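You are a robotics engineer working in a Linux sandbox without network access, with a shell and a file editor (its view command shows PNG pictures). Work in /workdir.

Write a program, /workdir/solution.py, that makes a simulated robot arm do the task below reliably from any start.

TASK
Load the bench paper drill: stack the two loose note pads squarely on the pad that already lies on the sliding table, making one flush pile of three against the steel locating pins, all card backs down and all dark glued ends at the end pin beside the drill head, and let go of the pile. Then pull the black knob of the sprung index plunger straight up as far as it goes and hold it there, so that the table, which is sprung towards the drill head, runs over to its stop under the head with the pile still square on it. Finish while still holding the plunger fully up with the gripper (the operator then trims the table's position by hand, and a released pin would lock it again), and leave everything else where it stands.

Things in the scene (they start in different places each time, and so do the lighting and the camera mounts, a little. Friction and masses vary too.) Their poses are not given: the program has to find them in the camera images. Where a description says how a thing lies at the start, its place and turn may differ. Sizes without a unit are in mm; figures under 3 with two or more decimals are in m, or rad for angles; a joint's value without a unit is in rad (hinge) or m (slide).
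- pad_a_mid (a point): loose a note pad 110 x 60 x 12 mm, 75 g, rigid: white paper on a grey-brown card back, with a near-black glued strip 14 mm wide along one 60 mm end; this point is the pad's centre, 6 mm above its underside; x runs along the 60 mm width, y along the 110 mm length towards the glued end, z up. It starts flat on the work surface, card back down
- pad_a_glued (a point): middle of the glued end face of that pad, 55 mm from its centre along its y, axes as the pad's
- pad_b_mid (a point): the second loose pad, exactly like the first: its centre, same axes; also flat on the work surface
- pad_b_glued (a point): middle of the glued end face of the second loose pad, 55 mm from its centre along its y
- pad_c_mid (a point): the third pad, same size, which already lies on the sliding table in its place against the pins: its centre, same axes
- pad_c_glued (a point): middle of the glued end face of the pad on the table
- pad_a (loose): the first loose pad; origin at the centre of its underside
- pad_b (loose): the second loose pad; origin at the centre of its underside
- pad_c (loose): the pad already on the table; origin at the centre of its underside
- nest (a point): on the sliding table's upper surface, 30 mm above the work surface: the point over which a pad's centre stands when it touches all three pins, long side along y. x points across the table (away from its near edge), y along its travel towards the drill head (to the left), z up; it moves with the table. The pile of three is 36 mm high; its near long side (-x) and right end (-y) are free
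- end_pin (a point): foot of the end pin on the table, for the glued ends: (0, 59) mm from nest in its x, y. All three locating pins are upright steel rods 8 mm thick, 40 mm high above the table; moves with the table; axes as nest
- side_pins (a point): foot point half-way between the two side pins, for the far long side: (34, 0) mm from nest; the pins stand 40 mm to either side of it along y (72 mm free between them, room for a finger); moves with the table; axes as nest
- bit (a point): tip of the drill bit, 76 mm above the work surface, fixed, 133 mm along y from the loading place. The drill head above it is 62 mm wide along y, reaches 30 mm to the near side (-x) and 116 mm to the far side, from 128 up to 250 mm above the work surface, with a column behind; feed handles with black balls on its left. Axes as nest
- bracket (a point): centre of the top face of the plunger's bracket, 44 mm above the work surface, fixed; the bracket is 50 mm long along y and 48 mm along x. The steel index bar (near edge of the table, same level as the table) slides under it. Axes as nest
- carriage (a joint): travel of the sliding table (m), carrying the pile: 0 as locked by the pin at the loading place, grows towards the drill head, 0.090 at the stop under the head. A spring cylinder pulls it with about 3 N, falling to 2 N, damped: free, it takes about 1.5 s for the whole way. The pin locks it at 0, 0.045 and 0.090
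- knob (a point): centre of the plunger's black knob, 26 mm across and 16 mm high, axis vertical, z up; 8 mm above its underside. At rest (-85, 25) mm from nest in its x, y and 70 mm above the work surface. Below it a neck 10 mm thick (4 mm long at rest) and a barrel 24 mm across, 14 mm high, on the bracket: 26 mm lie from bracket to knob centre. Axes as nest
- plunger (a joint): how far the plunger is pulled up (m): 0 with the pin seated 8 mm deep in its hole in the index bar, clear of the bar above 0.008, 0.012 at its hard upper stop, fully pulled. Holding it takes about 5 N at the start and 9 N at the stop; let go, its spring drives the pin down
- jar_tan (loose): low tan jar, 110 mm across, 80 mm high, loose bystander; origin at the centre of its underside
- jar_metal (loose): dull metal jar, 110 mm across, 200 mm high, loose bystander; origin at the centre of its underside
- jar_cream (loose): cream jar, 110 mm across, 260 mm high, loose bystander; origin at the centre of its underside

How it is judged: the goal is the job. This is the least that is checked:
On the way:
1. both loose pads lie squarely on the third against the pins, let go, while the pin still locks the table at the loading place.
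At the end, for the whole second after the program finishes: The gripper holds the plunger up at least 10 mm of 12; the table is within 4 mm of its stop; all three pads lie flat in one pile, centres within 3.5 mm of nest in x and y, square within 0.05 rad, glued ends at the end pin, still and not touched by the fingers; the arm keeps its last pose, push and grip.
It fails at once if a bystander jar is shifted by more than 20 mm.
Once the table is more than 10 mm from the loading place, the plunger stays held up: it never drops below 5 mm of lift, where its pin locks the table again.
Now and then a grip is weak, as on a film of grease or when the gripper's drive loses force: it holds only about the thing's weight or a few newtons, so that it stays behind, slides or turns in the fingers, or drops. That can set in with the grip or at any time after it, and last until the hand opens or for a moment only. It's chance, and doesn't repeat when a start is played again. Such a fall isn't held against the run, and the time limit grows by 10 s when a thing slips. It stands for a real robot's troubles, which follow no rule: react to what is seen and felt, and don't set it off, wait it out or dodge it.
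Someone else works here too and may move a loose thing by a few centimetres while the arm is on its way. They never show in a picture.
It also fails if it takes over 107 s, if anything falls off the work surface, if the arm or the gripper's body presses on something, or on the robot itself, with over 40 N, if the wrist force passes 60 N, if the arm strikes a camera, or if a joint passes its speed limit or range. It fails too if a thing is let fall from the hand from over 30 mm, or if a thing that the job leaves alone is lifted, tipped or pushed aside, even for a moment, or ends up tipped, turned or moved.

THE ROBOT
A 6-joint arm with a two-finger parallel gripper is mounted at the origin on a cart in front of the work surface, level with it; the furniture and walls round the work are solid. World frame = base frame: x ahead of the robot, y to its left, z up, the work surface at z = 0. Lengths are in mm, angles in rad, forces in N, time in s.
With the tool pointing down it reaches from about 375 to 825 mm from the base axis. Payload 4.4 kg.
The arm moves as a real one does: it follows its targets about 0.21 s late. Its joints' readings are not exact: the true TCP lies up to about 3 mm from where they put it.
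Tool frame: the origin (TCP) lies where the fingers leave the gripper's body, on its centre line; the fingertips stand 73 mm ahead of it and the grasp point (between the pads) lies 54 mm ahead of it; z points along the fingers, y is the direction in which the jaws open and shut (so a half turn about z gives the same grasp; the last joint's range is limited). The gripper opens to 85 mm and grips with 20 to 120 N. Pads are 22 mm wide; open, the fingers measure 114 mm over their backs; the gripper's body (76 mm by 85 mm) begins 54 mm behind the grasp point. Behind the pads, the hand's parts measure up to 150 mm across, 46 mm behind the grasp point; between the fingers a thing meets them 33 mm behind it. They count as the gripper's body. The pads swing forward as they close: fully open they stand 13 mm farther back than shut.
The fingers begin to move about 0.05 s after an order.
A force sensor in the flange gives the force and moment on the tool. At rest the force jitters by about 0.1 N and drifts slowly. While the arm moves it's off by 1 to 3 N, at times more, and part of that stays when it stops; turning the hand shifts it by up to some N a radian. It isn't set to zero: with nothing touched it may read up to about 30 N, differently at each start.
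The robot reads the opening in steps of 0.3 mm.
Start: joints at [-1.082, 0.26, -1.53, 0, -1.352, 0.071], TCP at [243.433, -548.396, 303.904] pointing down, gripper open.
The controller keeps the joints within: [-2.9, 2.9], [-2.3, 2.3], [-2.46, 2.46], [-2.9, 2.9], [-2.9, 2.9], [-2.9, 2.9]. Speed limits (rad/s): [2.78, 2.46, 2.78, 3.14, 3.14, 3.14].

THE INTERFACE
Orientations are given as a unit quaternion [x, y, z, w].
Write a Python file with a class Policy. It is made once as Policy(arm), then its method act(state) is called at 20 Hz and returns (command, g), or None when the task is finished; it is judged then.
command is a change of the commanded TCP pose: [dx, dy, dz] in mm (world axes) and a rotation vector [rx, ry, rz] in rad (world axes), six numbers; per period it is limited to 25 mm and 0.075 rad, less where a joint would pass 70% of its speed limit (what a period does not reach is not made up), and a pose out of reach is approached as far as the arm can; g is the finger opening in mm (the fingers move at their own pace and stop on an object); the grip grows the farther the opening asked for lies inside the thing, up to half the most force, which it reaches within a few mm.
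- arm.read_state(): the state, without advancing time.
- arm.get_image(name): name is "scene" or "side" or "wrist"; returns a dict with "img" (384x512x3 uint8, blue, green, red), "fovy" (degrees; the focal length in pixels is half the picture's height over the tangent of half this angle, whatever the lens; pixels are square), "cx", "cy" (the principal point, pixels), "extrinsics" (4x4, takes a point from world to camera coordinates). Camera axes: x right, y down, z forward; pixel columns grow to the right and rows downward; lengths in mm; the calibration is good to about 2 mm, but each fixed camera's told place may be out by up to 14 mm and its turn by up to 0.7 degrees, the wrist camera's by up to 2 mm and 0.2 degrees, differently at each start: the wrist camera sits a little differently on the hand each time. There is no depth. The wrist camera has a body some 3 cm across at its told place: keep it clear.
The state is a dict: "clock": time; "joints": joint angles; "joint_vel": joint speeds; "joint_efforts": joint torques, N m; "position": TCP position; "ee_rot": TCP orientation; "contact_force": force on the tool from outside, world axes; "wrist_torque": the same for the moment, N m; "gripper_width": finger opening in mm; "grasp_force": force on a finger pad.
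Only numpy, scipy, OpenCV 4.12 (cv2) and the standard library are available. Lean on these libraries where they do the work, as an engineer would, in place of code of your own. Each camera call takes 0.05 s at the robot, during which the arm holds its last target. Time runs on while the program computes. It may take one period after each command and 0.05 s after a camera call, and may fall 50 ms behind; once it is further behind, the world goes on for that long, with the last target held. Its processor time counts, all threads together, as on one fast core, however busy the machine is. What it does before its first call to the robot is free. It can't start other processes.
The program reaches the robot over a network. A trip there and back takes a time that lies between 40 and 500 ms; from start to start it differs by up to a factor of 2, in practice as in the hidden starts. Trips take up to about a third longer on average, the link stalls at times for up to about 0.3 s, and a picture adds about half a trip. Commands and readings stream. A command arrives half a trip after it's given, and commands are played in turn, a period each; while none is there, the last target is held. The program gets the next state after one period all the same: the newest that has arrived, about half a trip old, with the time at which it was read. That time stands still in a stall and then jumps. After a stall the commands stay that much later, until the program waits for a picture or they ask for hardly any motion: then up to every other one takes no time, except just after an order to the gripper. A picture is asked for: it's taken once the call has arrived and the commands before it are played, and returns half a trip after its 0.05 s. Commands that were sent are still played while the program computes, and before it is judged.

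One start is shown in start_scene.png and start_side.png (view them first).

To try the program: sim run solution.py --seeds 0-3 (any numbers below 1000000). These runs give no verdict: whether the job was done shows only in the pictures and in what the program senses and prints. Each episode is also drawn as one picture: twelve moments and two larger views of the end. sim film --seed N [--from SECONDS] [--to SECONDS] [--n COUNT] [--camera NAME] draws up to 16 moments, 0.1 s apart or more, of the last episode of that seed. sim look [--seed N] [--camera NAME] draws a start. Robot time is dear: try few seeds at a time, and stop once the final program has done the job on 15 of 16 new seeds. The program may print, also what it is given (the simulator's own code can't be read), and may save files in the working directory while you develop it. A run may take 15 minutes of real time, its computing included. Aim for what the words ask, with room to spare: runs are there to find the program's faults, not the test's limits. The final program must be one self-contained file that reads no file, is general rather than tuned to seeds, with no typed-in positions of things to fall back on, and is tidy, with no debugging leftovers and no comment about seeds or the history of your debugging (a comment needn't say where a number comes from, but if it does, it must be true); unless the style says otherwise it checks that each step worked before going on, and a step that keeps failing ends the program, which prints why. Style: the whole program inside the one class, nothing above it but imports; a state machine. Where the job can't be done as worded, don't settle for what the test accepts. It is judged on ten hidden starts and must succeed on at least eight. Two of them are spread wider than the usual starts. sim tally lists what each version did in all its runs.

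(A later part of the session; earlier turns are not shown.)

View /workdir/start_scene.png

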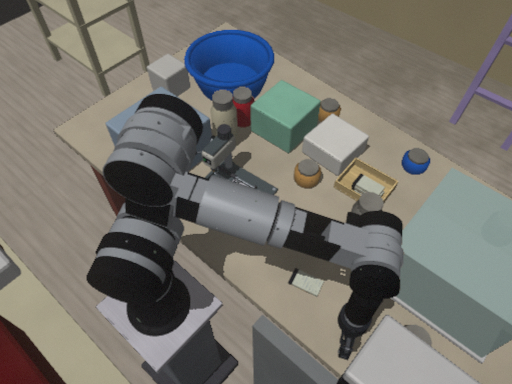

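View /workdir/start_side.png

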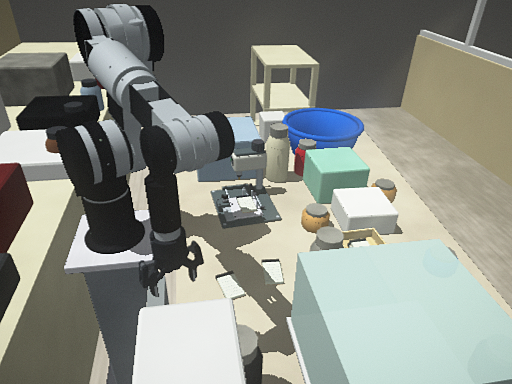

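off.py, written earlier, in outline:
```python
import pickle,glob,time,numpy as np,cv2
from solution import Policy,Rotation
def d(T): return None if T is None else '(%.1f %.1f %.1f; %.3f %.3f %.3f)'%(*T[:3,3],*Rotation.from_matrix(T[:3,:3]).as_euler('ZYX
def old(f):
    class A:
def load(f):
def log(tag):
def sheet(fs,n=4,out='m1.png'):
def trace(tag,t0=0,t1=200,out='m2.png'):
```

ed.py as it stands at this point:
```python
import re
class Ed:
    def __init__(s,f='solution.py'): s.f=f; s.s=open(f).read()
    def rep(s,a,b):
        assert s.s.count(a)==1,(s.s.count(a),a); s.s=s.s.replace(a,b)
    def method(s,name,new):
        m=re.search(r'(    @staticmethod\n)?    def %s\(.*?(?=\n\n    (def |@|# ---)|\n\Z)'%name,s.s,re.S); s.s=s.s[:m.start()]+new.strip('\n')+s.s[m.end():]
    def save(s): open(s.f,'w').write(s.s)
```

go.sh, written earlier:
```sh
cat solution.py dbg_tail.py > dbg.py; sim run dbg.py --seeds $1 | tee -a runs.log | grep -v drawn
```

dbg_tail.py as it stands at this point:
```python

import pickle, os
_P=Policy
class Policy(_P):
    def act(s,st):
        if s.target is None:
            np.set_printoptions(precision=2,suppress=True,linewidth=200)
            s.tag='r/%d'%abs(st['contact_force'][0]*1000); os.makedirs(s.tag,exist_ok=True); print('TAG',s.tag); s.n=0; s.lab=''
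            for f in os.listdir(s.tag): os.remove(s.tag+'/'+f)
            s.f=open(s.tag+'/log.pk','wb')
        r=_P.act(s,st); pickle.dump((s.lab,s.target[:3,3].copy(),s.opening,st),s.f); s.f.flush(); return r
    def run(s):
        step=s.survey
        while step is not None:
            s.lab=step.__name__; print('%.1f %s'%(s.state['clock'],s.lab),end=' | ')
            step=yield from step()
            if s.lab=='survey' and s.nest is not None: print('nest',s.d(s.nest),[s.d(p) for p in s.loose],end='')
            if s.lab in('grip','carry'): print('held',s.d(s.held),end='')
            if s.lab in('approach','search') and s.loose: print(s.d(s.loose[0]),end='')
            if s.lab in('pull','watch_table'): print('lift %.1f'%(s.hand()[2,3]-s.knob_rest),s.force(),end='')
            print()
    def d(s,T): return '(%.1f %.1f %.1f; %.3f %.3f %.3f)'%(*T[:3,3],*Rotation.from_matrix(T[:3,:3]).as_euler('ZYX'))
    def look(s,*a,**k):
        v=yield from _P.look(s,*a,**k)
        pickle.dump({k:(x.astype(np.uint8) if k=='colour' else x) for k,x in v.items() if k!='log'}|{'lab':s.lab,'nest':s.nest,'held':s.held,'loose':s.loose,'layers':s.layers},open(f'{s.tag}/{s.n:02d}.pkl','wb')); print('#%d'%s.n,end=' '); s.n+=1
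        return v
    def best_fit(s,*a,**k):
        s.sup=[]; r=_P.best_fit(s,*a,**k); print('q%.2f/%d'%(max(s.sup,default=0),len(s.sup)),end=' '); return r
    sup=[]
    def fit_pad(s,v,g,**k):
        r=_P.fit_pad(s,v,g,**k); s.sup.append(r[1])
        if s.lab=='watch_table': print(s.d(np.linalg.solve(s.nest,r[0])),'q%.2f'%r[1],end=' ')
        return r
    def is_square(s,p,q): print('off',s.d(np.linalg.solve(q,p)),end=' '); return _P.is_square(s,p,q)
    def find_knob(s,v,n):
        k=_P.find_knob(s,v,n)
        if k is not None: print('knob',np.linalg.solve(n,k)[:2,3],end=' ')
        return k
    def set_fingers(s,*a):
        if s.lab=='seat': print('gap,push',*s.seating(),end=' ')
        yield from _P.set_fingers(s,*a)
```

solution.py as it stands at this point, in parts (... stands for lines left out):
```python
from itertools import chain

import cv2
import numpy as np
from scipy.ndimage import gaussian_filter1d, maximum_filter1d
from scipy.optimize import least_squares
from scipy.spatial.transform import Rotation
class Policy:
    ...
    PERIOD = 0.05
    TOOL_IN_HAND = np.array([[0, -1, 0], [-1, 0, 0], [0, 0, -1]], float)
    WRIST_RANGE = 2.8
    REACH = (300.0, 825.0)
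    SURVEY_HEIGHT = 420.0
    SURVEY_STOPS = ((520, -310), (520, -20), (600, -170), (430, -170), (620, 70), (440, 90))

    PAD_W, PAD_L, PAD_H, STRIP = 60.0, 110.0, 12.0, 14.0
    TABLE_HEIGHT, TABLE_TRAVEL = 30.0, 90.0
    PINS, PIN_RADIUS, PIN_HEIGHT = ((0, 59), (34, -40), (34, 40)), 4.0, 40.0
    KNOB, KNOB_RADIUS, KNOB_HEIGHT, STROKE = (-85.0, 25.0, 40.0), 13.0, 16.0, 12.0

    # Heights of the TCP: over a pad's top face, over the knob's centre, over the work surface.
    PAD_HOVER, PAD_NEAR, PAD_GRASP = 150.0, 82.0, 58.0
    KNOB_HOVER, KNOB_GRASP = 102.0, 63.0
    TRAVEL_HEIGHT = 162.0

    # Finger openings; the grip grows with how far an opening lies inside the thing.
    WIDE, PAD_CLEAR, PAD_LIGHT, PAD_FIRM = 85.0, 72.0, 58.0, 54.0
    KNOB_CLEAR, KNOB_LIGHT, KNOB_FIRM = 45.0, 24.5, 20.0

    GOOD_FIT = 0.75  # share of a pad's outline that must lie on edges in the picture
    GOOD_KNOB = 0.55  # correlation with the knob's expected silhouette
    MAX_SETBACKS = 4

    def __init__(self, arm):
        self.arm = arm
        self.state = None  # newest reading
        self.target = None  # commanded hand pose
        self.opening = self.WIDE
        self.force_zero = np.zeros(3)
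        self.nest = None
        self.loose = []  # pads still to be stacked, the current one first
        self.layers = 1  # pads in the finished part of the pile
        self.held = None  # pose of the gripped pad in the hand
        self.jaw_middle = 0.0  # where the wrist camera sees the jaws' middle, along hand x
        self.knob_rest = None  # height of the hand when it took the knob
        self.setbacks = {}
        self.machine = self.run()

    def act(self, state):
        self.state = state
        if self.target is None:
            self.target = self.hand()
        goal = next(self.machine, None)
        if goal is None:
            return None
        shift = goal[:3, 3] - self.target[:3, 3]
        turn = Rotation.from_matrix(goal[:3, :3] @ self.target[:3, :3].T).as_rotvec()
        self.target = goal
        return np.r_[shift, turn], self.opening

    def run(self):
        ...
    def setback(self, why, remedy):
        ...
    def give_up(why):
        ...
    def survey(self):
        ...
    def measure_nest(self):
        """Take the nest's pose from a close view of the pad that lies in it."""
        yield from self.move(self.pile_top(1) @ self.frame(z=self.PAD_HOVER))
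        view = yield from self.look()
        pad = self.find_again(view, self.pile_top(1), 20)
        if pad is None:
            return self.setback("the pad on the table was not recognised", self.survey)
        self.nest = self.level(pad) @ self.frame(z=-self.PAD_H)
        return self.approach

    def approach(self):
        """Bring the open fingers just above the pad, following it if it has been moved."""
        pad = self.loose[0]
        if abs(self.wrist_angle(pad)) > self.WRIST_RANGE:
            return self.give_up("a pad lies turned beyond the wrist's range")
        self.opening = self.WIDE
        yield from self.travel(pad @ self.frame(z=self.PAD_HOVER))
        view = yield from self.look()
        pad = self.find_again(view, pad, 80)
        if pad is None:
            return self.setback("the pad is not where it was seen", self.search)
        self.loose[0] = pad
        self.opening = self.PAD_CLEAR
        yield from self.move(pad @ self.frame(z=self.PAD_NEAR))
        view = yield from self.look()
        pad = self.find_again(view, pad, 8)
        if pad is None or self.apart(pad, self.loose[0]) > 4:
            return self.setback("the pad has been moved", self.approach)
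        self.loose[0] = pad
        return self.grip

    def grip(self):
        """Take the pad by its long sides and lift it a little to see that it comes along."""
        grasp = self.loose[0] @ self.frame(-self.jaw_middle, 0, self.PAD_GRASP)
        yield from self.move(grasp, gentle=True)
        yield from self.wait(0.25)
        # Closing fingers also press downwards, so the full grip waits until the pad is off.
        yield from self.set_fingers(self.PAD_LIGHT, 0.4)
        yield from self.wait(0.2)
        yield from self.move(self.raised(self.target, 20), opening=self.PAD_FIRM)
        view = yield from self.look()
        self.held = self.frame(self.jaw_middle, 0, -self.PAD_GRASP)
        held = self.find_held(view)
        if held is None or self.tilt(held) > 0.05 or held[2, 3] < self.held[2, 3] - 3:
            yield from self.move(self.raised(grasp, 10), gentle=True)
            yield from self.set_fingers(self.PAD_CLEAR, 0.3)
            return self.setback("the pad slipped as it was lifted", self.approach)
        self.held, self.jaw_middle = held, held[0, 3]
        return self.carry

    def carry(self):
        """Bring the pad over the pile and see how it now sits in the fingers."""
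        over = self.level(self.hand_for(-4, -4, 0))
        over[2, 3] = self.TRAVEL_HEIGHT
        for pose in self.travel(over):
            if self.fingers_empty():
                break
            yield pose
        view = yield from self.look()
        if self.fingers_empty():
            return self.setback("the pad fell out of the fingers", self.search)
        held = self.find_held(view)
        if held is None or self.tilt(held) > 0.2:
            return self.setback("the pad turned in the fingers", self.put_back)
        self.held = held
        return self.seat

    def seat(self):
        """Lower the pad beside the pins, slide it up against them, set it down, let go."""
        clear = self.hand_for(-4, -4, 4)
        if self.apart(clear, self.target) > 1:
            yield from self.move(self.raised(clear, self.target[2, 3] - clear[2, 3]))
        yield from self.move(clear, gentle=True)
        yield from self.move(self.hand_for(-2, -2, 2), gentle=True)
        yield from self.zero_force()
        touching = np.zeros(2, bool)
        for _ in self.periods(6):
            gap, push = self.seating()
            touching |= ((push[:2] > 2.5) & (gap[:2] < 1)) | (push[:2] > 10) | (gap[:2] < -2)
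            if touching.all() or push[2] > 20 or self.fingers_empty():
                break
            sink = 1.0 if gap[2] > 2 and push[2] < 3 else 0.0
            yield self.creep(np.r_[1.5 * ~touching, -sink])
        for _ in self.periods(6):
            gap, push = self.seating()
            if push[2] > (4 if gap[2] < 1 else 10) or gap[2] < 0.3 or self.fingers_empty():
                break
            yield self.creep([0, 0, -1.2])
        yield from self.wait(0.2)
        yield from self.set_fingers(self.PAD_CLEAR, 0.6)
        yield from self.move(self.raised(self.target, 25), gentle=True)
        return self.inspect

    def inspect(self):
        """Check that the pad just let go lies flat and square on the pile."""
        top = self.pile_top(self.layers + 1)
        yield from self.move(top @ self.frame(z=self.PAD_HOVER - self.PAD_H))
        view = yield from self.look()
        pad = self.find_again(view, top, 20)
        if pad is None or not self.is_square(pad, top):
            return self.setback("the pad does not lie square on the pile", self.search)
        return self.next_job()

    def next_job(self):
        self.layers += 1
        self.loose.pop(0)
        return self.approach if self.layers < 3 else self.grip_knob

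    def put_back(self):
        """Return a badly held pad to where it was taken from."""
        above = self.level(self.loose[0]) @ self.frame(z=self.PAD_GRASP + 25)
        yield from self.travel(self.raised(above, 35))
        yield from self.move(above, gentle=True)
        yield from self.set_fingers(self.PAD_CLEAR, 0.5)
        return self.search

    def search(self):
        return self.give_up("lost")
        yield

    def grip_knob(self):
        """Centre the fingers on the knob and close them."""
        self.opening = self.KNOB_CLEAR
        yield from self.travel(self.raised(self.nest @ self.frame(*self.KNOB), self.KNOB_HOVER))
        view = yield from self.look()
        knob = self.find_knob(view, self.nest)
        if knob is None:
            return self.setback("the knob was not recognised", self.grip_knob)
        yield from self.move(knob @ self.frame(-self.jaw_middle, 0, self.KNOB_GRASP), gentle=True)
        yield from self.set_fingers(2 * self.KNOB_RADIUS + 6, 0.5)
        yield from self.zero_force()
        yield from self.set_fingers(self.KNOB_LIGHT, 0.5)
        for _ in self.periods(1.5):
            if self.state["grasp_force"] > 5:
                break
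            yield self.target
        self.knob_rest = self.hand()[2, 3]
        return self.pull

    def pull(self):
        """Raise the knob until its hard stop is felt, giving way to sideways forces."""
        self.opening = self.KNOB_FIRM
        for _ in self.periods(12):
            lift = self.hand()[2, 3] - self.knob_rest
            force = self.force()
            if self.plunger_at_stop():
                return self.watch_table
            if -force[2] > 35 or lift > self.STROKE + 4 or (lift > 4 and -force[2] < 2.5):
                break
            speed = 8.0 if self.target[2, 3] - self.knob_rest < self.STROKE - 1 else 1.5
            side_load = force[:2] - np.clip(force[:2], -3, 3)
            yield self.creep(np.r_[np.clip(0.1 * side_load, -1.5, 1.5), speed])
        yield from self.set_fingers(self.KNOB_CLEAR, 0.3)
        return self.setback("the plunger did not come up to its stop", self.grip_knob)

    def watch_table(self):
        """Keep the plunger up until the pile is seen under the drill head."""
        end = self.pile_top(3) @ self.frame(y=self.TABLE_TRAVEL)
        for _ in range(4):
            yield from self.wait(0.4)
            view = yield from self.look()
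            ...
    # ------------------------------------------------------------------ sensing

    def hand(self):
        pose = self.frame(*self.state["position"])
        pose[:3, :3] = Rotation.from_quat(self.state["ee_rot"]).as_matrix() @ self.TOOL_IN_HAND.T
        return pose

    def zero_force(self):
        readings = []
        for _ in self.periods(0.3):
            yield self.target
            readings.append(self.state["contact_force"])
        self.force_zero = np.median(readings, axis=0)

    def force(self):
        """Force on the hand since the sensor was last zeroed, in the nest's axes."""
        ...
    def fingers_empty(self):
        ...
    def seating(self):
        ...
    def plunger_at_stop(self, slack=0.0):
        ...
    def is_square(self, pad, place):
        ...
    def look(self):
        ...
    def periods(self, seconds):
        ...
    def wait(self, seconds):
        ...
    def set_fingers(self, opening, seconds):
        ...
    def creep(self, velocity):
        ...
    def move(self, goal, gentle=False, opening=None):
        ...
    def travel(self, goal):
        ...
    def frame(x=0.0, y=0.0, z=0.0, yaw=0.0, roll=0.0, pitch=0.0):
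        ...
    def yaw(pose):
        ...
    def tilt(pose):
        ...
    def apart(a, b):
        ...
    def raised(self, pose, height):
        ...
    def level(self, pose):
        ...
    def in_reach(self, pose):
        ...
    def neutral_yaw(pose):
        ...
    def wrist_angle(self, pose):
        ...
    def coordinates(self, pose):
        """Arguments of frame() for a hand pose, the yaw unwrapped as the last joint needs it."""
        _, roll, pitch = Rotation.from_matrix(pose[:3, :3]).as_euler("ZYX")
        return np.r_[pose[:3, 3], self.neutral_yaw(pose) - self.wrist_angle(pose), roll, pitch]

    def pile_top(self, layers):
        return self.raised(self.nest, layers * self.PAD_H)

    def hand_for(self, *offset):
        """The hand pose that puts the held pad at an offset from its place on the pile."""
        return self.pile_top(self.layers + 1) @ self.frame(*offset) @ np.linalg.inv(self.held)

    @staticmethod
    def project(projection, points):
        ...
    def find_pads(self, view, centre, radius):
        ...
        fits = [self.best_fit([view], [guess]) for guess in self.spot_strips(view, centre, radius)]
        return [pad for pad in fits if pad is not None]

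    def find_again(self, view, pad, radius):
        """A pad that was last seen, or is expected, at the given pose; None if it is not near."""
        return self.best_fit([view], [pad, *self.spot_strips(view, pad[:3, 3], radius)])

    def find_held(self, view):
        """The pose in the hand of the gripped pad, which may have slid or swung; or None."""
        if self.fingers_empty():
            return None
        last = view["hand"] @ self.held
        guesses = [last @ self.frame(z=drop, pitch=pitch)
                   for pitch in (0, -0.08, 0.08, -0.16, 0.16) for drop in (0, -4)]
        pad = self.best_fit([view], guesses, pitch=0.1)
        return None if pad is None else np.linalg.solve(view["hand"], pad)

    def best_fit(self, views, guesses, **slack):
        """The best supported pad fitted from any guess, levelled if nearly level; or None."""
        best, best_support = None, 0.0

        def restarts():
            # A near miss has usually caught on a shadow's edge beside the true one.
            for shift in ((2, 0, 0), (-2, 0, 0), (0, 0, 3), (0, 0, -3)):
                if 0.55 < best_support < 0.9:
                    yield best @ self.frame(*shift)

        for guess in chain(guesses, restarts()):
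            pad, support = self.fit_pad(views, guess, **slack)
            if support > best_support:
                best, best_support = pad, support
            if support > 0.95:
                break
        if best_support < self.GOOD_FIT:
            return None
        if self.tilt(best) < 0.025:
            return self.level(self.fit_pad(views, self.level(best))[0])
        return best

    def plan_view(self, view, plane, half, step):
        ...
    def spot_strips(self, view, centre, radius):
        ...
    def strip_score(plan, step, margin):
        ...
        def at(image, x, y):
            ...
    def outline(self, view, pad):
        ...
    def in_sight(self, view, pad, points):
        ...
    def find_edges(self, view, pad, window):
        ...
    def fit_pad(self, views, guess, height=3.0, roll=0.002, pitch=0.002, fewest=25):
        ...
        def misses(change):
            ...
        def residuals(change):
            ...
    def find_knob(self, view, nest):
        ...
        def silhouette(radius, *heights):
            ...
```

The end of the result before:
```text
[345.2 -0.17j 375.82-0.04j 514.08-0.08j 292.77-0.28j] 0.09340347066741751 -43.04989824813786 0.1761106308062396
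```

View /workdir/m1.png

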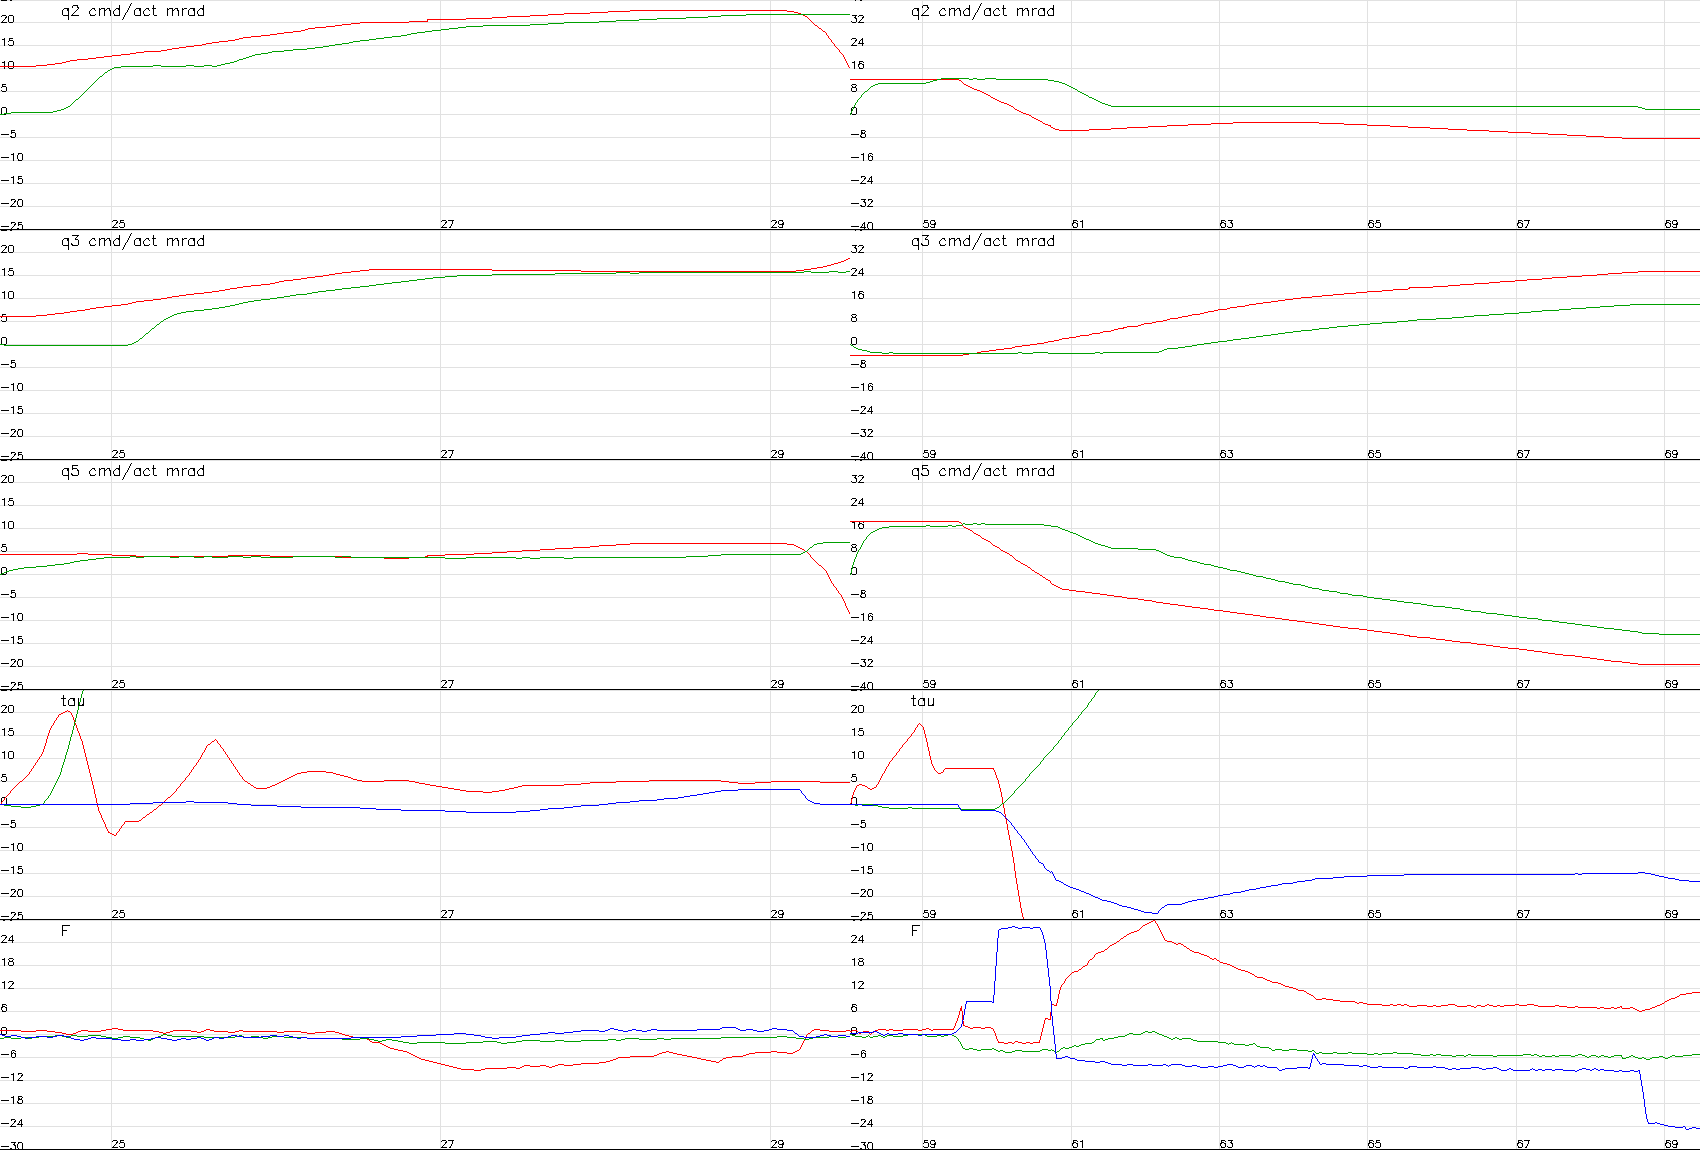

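```bash
cd /workdir; cat > t4.py <<'E'
from off import *
N=P.frame(556.2,78.7,0,.174);o=[]
for z in (10,30):
  r=[]
  for v in (old('d/p1_970_2.pkl'),load('r/970/02.pkl')):
    s=.5;A=np.array([[s,0,-180],[0,-s,170],[0,0,z],[0,0,1.]])
    a=cv2.warpPerspective(v['colour'],v['projection']@N@A,(720,620),flags=cv2.INTER_CUBIC|cv2.WARP_INVERSE_MAP); a=(255*(a.clip(0,255)/255)**.7).astype(np.uint8)
    for x in range(-160,180,20):
      for y in range(-140,170,20): cv2.circle(a,(int((x+180)/s),int((170-y)/s)),1 if x%100 or y%100 else 3,(0,0,255),-1)
    r.append(a)
  o.append(np.hstack(r))
cv2.imwrite('m1.png',np.vstack(o))
E
python3 t4.py
```

View /workdir/m1.png

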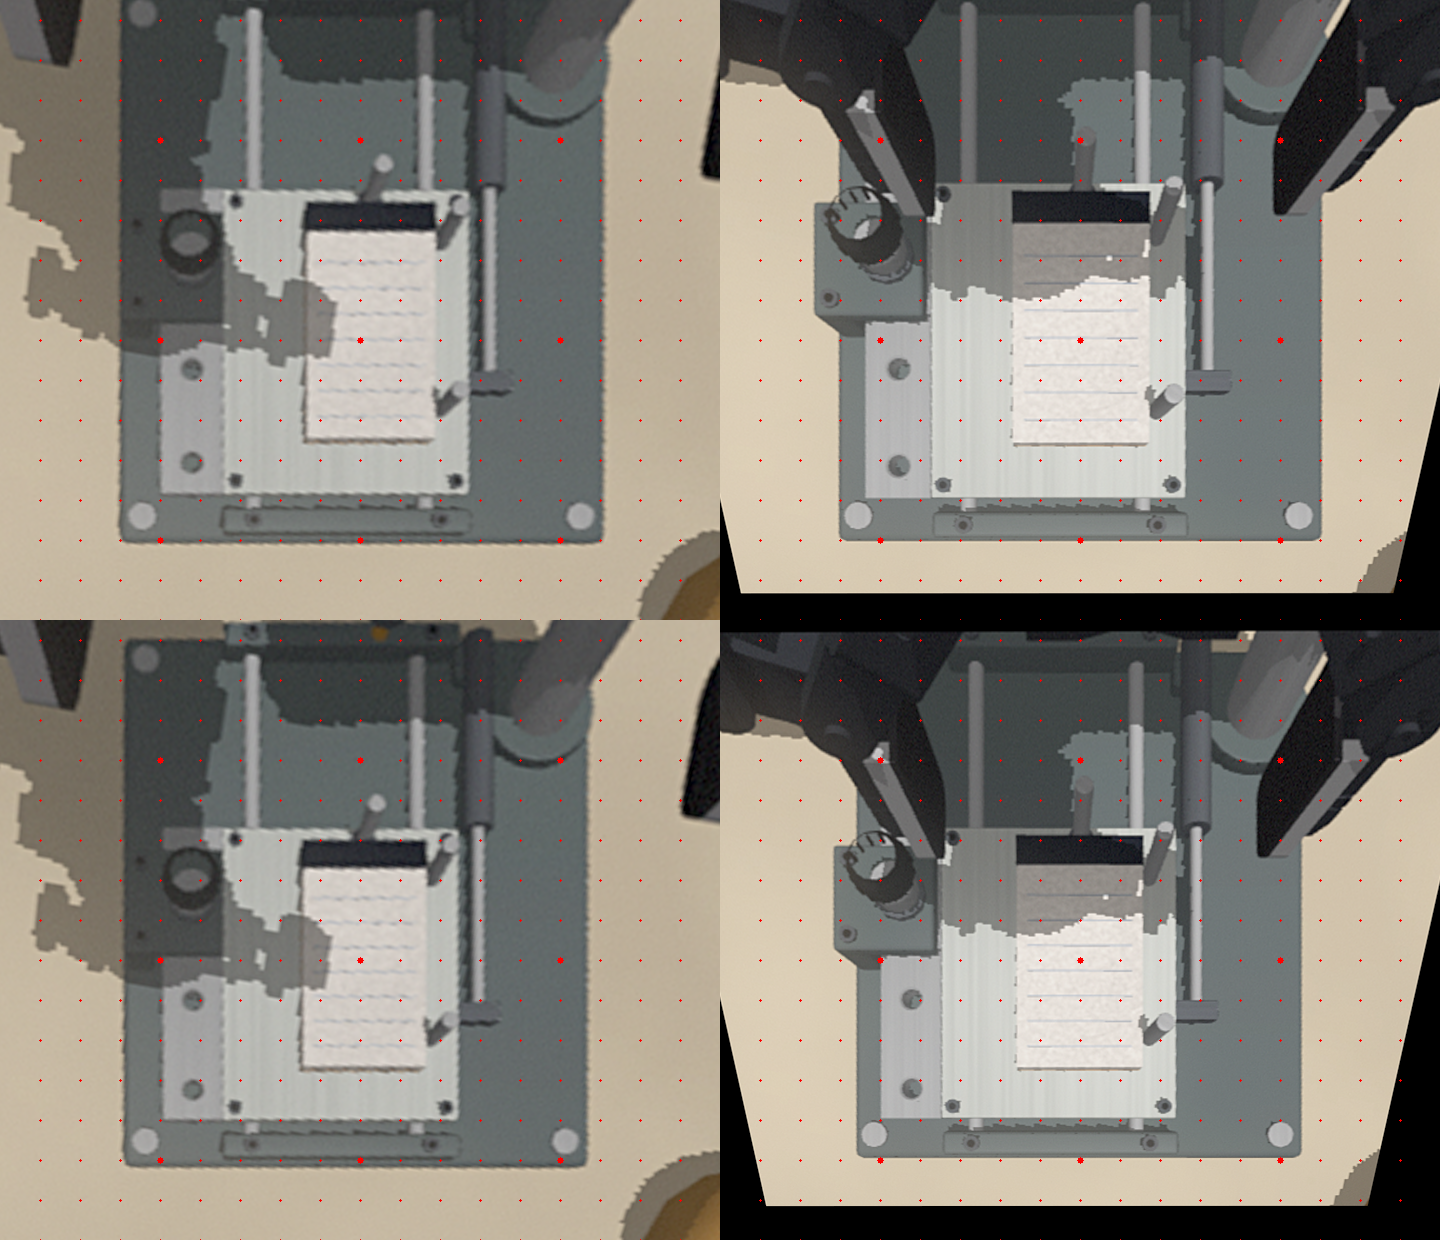

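```bash
cd /workdir; python3 - <<'E'
from ed import Ed
e=Ed()
e.rep('''    PINS, PIN_RADIUS, PIN_HEIGHT = ((0, 59), (34, -40), (34, 40)), 4.0, 40.0
''','')
e.rep('''13.0, 16.0, 12.0
''','''13.0, 16.0, 12.0
    # The drill's parts as boxes in the nest's frame: lowest corner, highest corner.
    DRILL = (
        ((-120, -100, -30), (120, 170, -20)),  # base plate
        ((-68, -98, -30), (48, -86, -3)),  # rail block
        ((-100, -79, -30), (48, 66, 0)),  # table with index bar
        ((48, -32, -30), (70, 170, 0)),  # spring cylinder
        ((-118, 0, -30), (-70, 50, 14)),  # bracket
        ((-98, 12, 14), (-72, 38, 48)),  # plunger
        ((-4, 55, 0), (4, 63, 40)),  # end pin
        ((30, -44, 0), (38, -36, 40)),  # side pins
        ((30, 36, 0), (38, 44, 40)),
        ((-35, 97, 40), (120, 170, 300)),  # head
    )
''')
e.rep('85.0, 72.0, 58.0, 54.0','85.0, 74.0, 59.2, 54.0')
e.rep('45.0, 24.5, 20.0','45.0, 25.0, 20.0')
e.rep('''    GOOD_KNOB''','''    ANY_TILT = {"height": 10.0, "roll": 0.2, "pitch": 0.2}
    GOOD_KNOB''')
e.rep('''        self.held = None  # pose''','''        self.taken_from = None  # where the current pad last lay on the work surface
        self.held = None  # pose''')
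e.method('approach','''
    def approach(self):
        """Bring the open fingers just above the pad, following it if it has been moved."""
        pad = self.loose[0]
        if abs(self.wrist_angle(pad)) > self.WRIST_RANGE:
            return self.give_up("a pad lies turned beyond the wrist's range")
        self.opening = self.WIDE
        yield from self.travel(self.raised(self.level(pad), self.PAD_HOVER))
        far = yield from self.look()
        pad = self.find_again([far], pad, 80)
        if pad is None:
            return self.setback("the pad is not where it was seen", self.search)
        self.loose[0], self.held = pad, self.plan_hold(pad)
        if self.held is None:
            return self.setback("there is no room for the fingers beside the pad", self.search)
        self.opening = self.PAD_CLEAR
        yield from self.move(self.hand_at_pad(self.PAD_NEAR - self.PAD_GRASP))
        near = yield from self.look()
        pad = self.find_again([near, far] if self.tilt(pad) > 0.01 else [near], pad, 8)
        if pad is None or self.apart(pad, self.loose[0]) > 4:
            return self.setback("the pad has been moved", self.approach)
        self.loose[0] = pad
        if pad[2, 3] < 1.5 * self.PAD_H:
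            self.taken_from = pad
        return self.grip
''')
e.method('grip','''
    def grip(self):
        """Take the pad by its long sides and lift it a little to see that it comes along."""
        yield from self.move(self.hand_at_pad(), gentle=True)
        yield from self.wait(0.25)
        # Closing fingers also press downwards, so the full grip waits until the pad is off.
        yield from self.set_fingers(self.PAD_W + 2, 0.3)
        yield from self.set_fingers(self.PAD_LIGHT, 0.25)
        yield from self.wait(0.1)
        yield from self.move(self.raised(self.target, 18), gentle=True)
        yield from self.set_fingers(self.PAD_FIRM, 0.15)
        view = yield from self.look()
        held = self.find_held(view)
        if held is None or self.tilt(held) > 0.1 or held[2, 3] < self.held[2, 3] - 4.5:
            yield from self.move(self.raised(self.target, -8), gentle=True)
            yield from self.set_fingers(self.WIDE, 0.4)
            return self.setback("the pad slipped as it was lifted", self.approach)
        self.held, self.jaw_middle = held, held[0, 3]
        return self.carry
''')
e.method('carry','''
    def carry(self):
        """Bring the pad over the pile and see how it now sits in the fingers."""
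        over = self.pile_top(1) @ self.frame(-14, -10 - self.held[1, 3])
        over[2, 3] = self.TRAVEL_HEIGHT
        for pose in self.travel(over):
            if not self.fingers_empty():
                self.loose[0] = self.hand() @ self.held
            yield pose
        view = yield from self.look()
        if self.fingers_empty():
            return self.setback("the pad fell out of the fingers", self.search)
        held = self.find_held(view)
        if held is None or self.tilt(held) > 0.2:
            return self.setback("the pad turned in the fingers", self.put_back)
        self.held = held
        return self.seat
''')
e.method('seat','''
    def seat(self):
        """Lower the pad beside the pins, slide it up against them, set it down, let go."""
        self.loose[0] = self.pile_top(self.layers + 1)
        # The elbow sticks when it reverses, which makes the hand dip. Coming down on a slant
        # towards the pins gets that over with while there is still room below the pad.
        yield from self.move(self.hand_for(-4, -4, 7), gentle=True)
        yield from self.catch_up()
        self.zero_force()
        touching = np.zeros(2, bool)
        for _ in self.periods(7):
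            gap, push = self.seating()
            pressing = push[:2] > 2.5 + 0.25 * np.abs(push[1::-1])  # more than the other pins' drag
            touching |= (pressing & (gap[:2] < 1)) | (push[:2] > 12) | (gap[:2] < -2)
            if touching.all() or push[2] > 20 or self.fingers_empty():
                break
            slide = np.clip(0.8 * gap[:2], 1.3, 3) * ~touching
            sink = np.clip(0.8 * (gap[2] - 1.5), 0, 3) * (push[2] < 3)
            yield self.creep(np.r_[slide, -sink])
        for _ in self.periods(6):
            gap, push = self.seating()
            if push[2] > (4 if gap[2] < 1 else 10) or gap[2] < 0.4 or self.fingers_empty():
                break
            yield self.creep([0, 0, -1.2])
        yield from self.set_fingers(self.PAD_W + 2, 0.4)
        yield from self.set_fingers(self.PAD_CLEAR + 4, 0.3)
        yield from self.wait(0.1)
        return self.inspect
''')
e.rep("self.find_again(view, top, 20)","self.find_again([view], top, 20)")
e.rep("self.find_again(view, self.pile_top(1), 20)","self.find_again([view], self.pile_top(1), 20)")
e.method('put_back','''
    def put_back(self):
        """Return a badly held pad to where it was taken from, feeling for the work surface."""
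        self.loose[0] = self.level(self.taken_from)
        grasp = self.raised(self.loose[0], self.PAD_GRASP)
        yield from self.travel(self.raised(grasp, 50))
        yield from self.set_fingers(self.PAD_LIGHT, 0.3)
        yield from self.catch_up()
        self.zero_force()
        while self.target[2, 3] > grasp[2, 3] + 10 and self.force()[2] < 5 and not self.fingers_empty():
            yield self.creep([0, 0, -15])
        yield from self.set_fingers(self.WIDE, 0.5)
        return self.approach
''')
e.method('search','''
    def search(self):
        """Look for a stray pad, however it lies, around where it was last known to be."""
        self.opening = self.WIDE
        x, y = np.linalg.solve(self.nest, self.loose[0])[:2, 3]
        for dx, dy, height in ((0, 10, 230), (-40, -50, 300), (40, -110, 300)):
            yield from self.travel(self.nest @ self.frame(x + dx, min(y + dy, 0), height))
            view = yield from self.look()
            pad = self.find_stray(view)
            if pad is not None:
                self.loose[0] = pad
                return self.inspect if self.is_square(pad, self.pile_top(self.layers + 1)) else self.approach
        return self.give_up("a pad has gone astray and is not to be seen lying paper side up")
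''')
e.method('grip_knob','''
    def grip_knob(self):
        """Centre the fingers on the knob and close them."""
        self.opening = self.KNOB_CLEAR
        yield from self.travel(self.raised(self.nest @ self.frame(*self.KNOB), self.KNOB_HOVER))
        view = yield from self.look()
        knob = self.find_knob(view, self.nest)
        if knob is None:
            return self.setback("the knob was not recognised", self.grip_knob)
        # Joints that reversed during the pull would stick and wrench the knob sideways,
        # so the hand goes too low first and is already rising when the fingers close.
        grasp = knob @ self.frame(-self.jaw_middle, 0, self.KNOB_GRASP)
        yield from self.move(self.raised(grasp, -9), gentle=True)
        yield from self.wait(0.1)
        yield from self.move(self.raised(grasp, -1))
        yield from self.catch_up()
        self.zero_force()
        for self.opening in np.linspace(2 * self.KNOB_RADIUS + 6, self.KNOB_LIGHT, 8):
            yield self.creep([0, 0, 2])
        for _ in self.periods(2):
            if self.state["grasp_force"] > 4:
                self.knob_rest = self.hand()[2, 3]
                return self.pull
            self.opening -= 1.5 * self.PERIOD
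            yield self.creep([0, 0, 2])
        return self.setback("the fingers did not meet the knob", self.grip_knob)
''')
e.method('pull','''
    def pull(self):
        """Raise the knob until its hard stop is felt, giving way to sideways forces."""
        for _ in self.periods(12):
            lift = self.hand()[2, 3] - self.knob_rest
            force = self.force()
            if self.plunger_at_stop():
                return self.watch_table
            if -force[2] > 35 or (lift > 4 and -force[2] < 2.5):
                break
            self.opening = max(self.KNOB_FIRM, self.opening - 6 * self.PERIOD)
            speed = np.clip(0.8 * (self.STROKE - 1 - lift), 1.3, 5)
            side_load = force[:2] - np.clip(force[:2], -3, 3)
            yield self.creep(np.r_[np.clip(0.1 * side_load, -1.5, 1.5), speed])
        yield from self.set_fingers(self.KNOB_CLEAR, 0.3)
        return self.setback("the plunger did not come up to its stop", self.grip_knob)
''')
e.method('zero_force','''
    def zero_force(self):
        self.force_zero = np.median(self.recent_forces, axis=0)
''')
e.rep('''        self.force_zero = np.zeros(3)
''','''        self.recent_forces = deque(maxlen=6)
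        self.force_zero = np.zeros(3)
''')
e.rep('''        self.state = state
''','''        self.state = state
        self.recent_forces.append(state["contact_force"])
''')
e.rep('from itertools','from collections import deque\nfrom itertools')
e.rep('''    def set_fingers(''','''    def catch_up(self):
        """Wait until the hand has followed its target."""
        for _ in self.periods(2.5):
            if np.linalg.norm(self.hand()[:3, 3] - self.target[:3, 3]) < 1.5:
                break
            yield self.target

    def set_fingers(''')
e.method('move','''
    def move(self, goal, gentle=False):
        """Straight minimum-jerk move; a gentle one is slow enough not to swing or overshoot."""
        start = self.coordinates(self.target)
        change = self.coordinates(goal) - start
        length, angle = np.linalg.norm(change[:3]), np.linalg.norm(change[3:])
        seconds = max(length / 220, angle / 0.7, np.sqrt(length) * (0.22 if gentle else 0.1), 0.3)
        for t in np.linspace(0, 1, len(self.periods(seconds)) + 1)[1:]:
            yield self.frame(*start + change * t ** 3 * (10 - 15 * t + 6 * t * t))
''')
e.rep('''    def hand_for(''','''    def hand_at_pad(self, height=0.0):
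        """The hand pose for the planned hold on the current pad, drawn back by a height."""
        return self.loose[0] @ self.frame(z=height) @ np.linalg.inv(self.held)

    def plan_hold(self, pad):
        """A pose of the pad in the hand that keeps the hand off the drill and bench; or None."""
        inner, tip = self.PAD_CLEAR / 2, -self.PAD_GRASP - 8
        section = [(inner - 4, tip), (inner + 9, tip), (inner, -50), (inner + 15, -40), (72, -8), (45, 150)]
        points = [(side * x, y, z, 1) for side in (-1, 1) for x, z in section for y in np.linspace(-13, 13, 5)]
        points += [(0, 45, 0, 1), (0, 45, 150, 1), (0, -100, 55, 1)]  # body, wrist and camera
        pile = ((-self.PAD_W / 2, -self.PAD_L / 2, 0), (self.PAD_W / 2, self.PAD_L / 2, self.layers * self.PAD_H))
        low, high = np.array([*self.DRILL, pile]).transpose(1, 0, 2)
        for shallower in (0, 3):
            for along in (0, 8, -8, 16, -16):
                held = self.frame(self.jaw_middle, -along, -self.PAD_GRASP - shallower)
                at = (points @ np.linalg.solve(self.nest, pad @ np.linalg.inv(held)).T)[:, None, :3]
                if at[..., 2].min() > -self.TABLE_HEIGHT - 2 and not ((at > low) & (at < high)).all(2).any():
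                    return held
        return None

    def hand_for(''')
e.method('find_again','''
    def find_again(self, views, pad, radius):
        """A pad that was last seen, or is expected, at the given pose; None if it is not near."""
        if self.tilt(pad) > 0.01:
            return self.best_fit(views, [pad], **self.ANY_TILT)
        guesses = [g for g in self.spot_strips(views[0], pad[:3, 3], radius) if not self.is_other_pad(g)]
        return self.best_fit(views, [pad, *guesses])

    def is_other_pad(self, pad):
        return any(self.apart(pad, other) < 15 for other in self.loose[1:])

    def find_stray(self, view):
        """A pad below the hand, at any height and tilt, that is not in the pile; or None."""
        strip = np.array([0, (self.PAD_L - self.STRIP) / 2, 0, 1])
        eye, tried = view["eye"], []
        for height in (self.PAD_H, 35, 60):
            for rough in self.spot_strips(view, (*view["hand"][:2, 3], height), 150)[:3]:
                at = rough @ strip
                bearing = (at - eye) / (at - eye)[2]
                if any(np.linalg.norm(bearing - b) < 0.02 and rough[:2, 1] @ d > 0.9 and h == height
                       for b, d, h in tried):
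                    continue
                tried.append((bearing, rough[:2, 1], height))
                leans = ((0, 0), (0, 0.2), (0, 0.4), (0, -0.2), (0.3, 0), (-0.3, 0))
                guesses = [self.frame(*at[:3], self.yaw(rough), *lean) @ self.frame(*-strip[:3]) for lean in leans]
                pad = self.best_fit([view], guesses, **self.ANY_TILT)
                if pad is None or self.is_other_pad(pad) or not self.in_reach(pad) or pad[2, 3] < 5:
                    continue
                top = self.pile_top(self.layers)
                if self.apart(pad, top) > 15 or pad[2, 3] > top[2, 3] + self.PAD_H / 2:
                    return pad
        return None
''')
e.rep('''        eye, tried = view["eye"], []
''','')
e.rep('''                bearing = (at - eye) / (at - eye)[2]
                if any(np.linalg.norm(bearing - b) < 0.02 and rough[:2, 1] @ d > 0.9 and h == height
                       for b, d, h in tried):
                    continue
                tried.append((bearing, rough[:2, 1], height))
''','')
e.method('find_held','''
    def find_held(self, view):
        """The pose in the hand of the gripped pad, which may have slid or swung; or None."""
        if self.fingers_empty():
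            return None
        hand = view["hand"]
        in_hand = dict(view, hand=np.eye(4), projection=view["projection"] @ hand,
                       eye=np.linalg.solve(hand, view["eye"]))
        pad, support = self.fit_pad([in_hand], self.held, fewest=18)
        if support > 0.88:
            return pad
        guesses = [self.held @ self.frame(z=drop, pitch=pitch)
                   for pitch in (0, -0.08, 0.08, -0.16, 0.16) for drop in (0, -4)]
        return self.best_fit([in_hand], guesses, pitch=0.1, fewest=18)
''')
e.rep('levelled if nearly level;','level if that fits as well;')
e.rep('''        if self.tilt(best) < 0.025:
            return self.level(self.fit_pad(views, self.level(best))[0])
''','''        if self.tilt(best) < 0.1:
            flat, support = self.fit_pad(views, self.level(best))
            if self.tilt(best) < 0.02 or support > best_support - 0.08:
                return self.level(flat)
''')
e.save()
e=Ed('dbg_tail.py')
e.rep("print('q%.2f/%d'%(max(s.sup,default=0),len(s.sup)),end=' '); return r","(s.lab!='survey' and (s.lab!='search' or r is not None)) and print('q%.2f/%d'%(max(s.sup,default=0),len(s.sup)),end=' '); return r")
e.rep("if s.lab=='seat':","if s.lab=='seat' and a[0]<70:")
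e.rep("print('held',s.d(s.held),end='')","print('held',s.d(s.held),'gf %.0f'%s.state['grasp_force'],end='')")
e.save()
E
bash go.sh 0-2;  python3 -c "
from off import *
trace(970,14,75,'m2.png')"
```

View /workdir/m2.png

```text
seed 0: ran (46.33 s, 10.09 s of it while the program computed)
  peaks (forces smoothed over 0.04 s; joint_speed as a share of its limit): {'wrist_N': 17.7, 'joint_speed': 0.3}
  printed:
    TAG r/4021
    0.0 survey | #0 #1 knob [-85.25  26.75] nest (570.8 -1.3 30.5; -0.193 0.000 0.000) ['(404.8 -218.8 15.4; -0.382 0.000 0.000)', '(611.1 -300.9 15.3; -0.266 0.000 0.000)']
    6.8 measure_nest | #2 q1.00/2 
    10.6 approach | #3 q1.00/2 #4 q1.00/2 (403.2 -218.3 12.4; -0.381 0.000 0.000)
    15.2 grip | #5 held (-1.4 0.2 -59.7; -0.001 0.000 0.000) gf 64
    19.4 carry | #6 22.8 s: the pad fell out of the fingers; trying again
    held (-1.4 0.2 -59.7; -0.001 0.000 0.000) gf 63
    22.8 search | #7 #8 #9 q1.00/6 q1.00/2 off (86.0 -295.7 -21.1; -0.087 -0.045 -0.025) (597.1 -308.2 34.3; -0.282 -0.045 -0.025)
    32.3 approach | #10 q0.53/1 35.3 s: the pad is not where it was seen; trying again
    (597.1 -308.2 34.3; -0.282 -0.045 -0.025)
    35.3 search | #11 #12 q0.98/2 q0.98/2 q1.00/2 #13 q1.00/3 q1.00/2 q0.96/2 Giving up: a pad has gone astray and is not to be seen lying paper side up
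    (597.1 -308.2 34.3; -0.282 -0.045 -0.025)
seed 1: ran (64.54 s, 4.05 s of it while the program computed)
  peaks (forces smoothed over 0.04 s; joint_speed as a share of its limit): {'wrist_N': 37.12, 'joint_speed': 0.31}
  printed:
    TAG r/970
    0.0 survey | #0 #1 knob [-84.25  26.75] nest (556.6 78.2 30.8; 0.175 0.000 0.000) ['(631.1 -118.5 13.4; -0.053 0.000 0.000)', '(471.8 -174.4 13.8; 0.256 0.000 0.000)']
    6.9 measure_nest | #2 q1.00/2 
    11.2 approach | #3 q1.00/2 #4 q1.00/2 (630.1 -117.1 11.6; -0.053 0.000 0.000)
    15.6 grip | #5 held (0.2 0.4 -60.3; -0.002 0.000 0.002) gf 64
    19.7 carry | #6 q0.95/11 held (1.4 -0.4 -59.3; -0.003 0.000 0.000) gf 64
    22.9 seat | gap,push [-1.57 -0.65  0.97] [10.16  7.88  4.24] 
    30.0 inspect | #7 q1.00/2 off (0.9 0.7 0.3; -0.001 0.000 0.000) 
    31.9 approach | #8 q1.00/2 #9 q0.98/2 (469.8 -174.0 11.9; 0.254 0.000 0.000)
    36.5 grip | #10 held (-0.7 1.0 -60.0; -0.002 0.000 0.002) gf 64
    40.7 carry | #11 held (0.7 -0.3 -59.3; -0.004 0.000 0.003) gf 64
    44.1 seat | gap,push [-0.9  -0.6   0.97] [10.1   7.45  5.83] 
    50.2 inspect | #12 q0.98/2 off (1.0 0.6 0.3; 0.000 0.000 0.000) 
    52.0 grip_knob | #13 knob [-84.25  26.  ] 
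    57.4 pull | lift 12.6 [ -2.4   -4.23 -15.61]
    61.7 watch_table | #14 (0.6 89.0 36.0; 0.000 -0.000 0.000) q1.00 Done: the pile is under the drill head and the plunger is held at its stop
    lift 12.9 [  2.03  -5.11 -36.34]
seed 2: ran (65.21 s, 3.52 s of it while the program computed)
  peaks (forces smoothed over 0.04 s; joint_speed as a share of its limit): {'wrist_N': 34.6, 'joint_speed': 0.31}; upsets: ['pad_a was moved 19 mm at 11.8 s']
  printed:
    TAG r/304
    0.0 survey | #0 #1 knob [-85.    27.25] nest (521.8 66.4 31.1; -0.170 0.000 0.000) ['(623.3 -262.7 12.3; 0.168 0.000 0.000)', '(378.3 -333.1 13.3; -0.098 0.000 0.000)']
    6.4 measure_nest | #2 q1.00/2 
    10.2 approach | #3 q1.00/5 #4 q0.98/2 (640.6 -270.1 11.0; 0.166 0.000 0.000)
    14.9 grip | #5 held (-0.6 0.2 -59.6; 0.001 0.000 0.002) gf 64
    19.0 carry | #6 held (-0.2 -0.1 -59.5; -0.002 0.000 0.003) gf 64
    22.7 seat | gap,push [-1.56 -1.08  0.97] [9.39 7.55 4.23] 
    29.3 inspect | #7 q1.00/2 off (0.8 0.7 -0.2; 0.003 0.000 0.000) 
    31.1 approach | #8 q1.00/2 #9 q1.00/2 (379.1 -333.8 11.5; -0.098 0.000 0.000)
    35.9 grip | #10 q0.87/15 held (-1.5 0.7 -60.1; -0.000 0.000 0.000) gf 64
    40.1 carry | #11 held (-0.6 -0.4 -59.0; -0.001 0.000 0.001) gf 64
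    44.4 seat | gap,push [-1.18 -0.83  0.99] [9.11 6.66 4.32] 
    50.4 inspect | #12 q0.96/2 off (0.9 0.6 -0.1; 0.003 0.000 0.000) 
    52.2 grip_knob | #13 knob [-84.25  25.25] 
    57.9 pull | lift 12.6 [ 12.02 -17.83 -14.15]
    62.4 watch_table | #14 (-0.5 88.6 36.0; 0.002 0.000 0.000) q1.00 Done: the pile is under the drill head and the plunger is held at its stop
    lift 12.7 [ 15.88 -16.15 -25.02]
3 run
```

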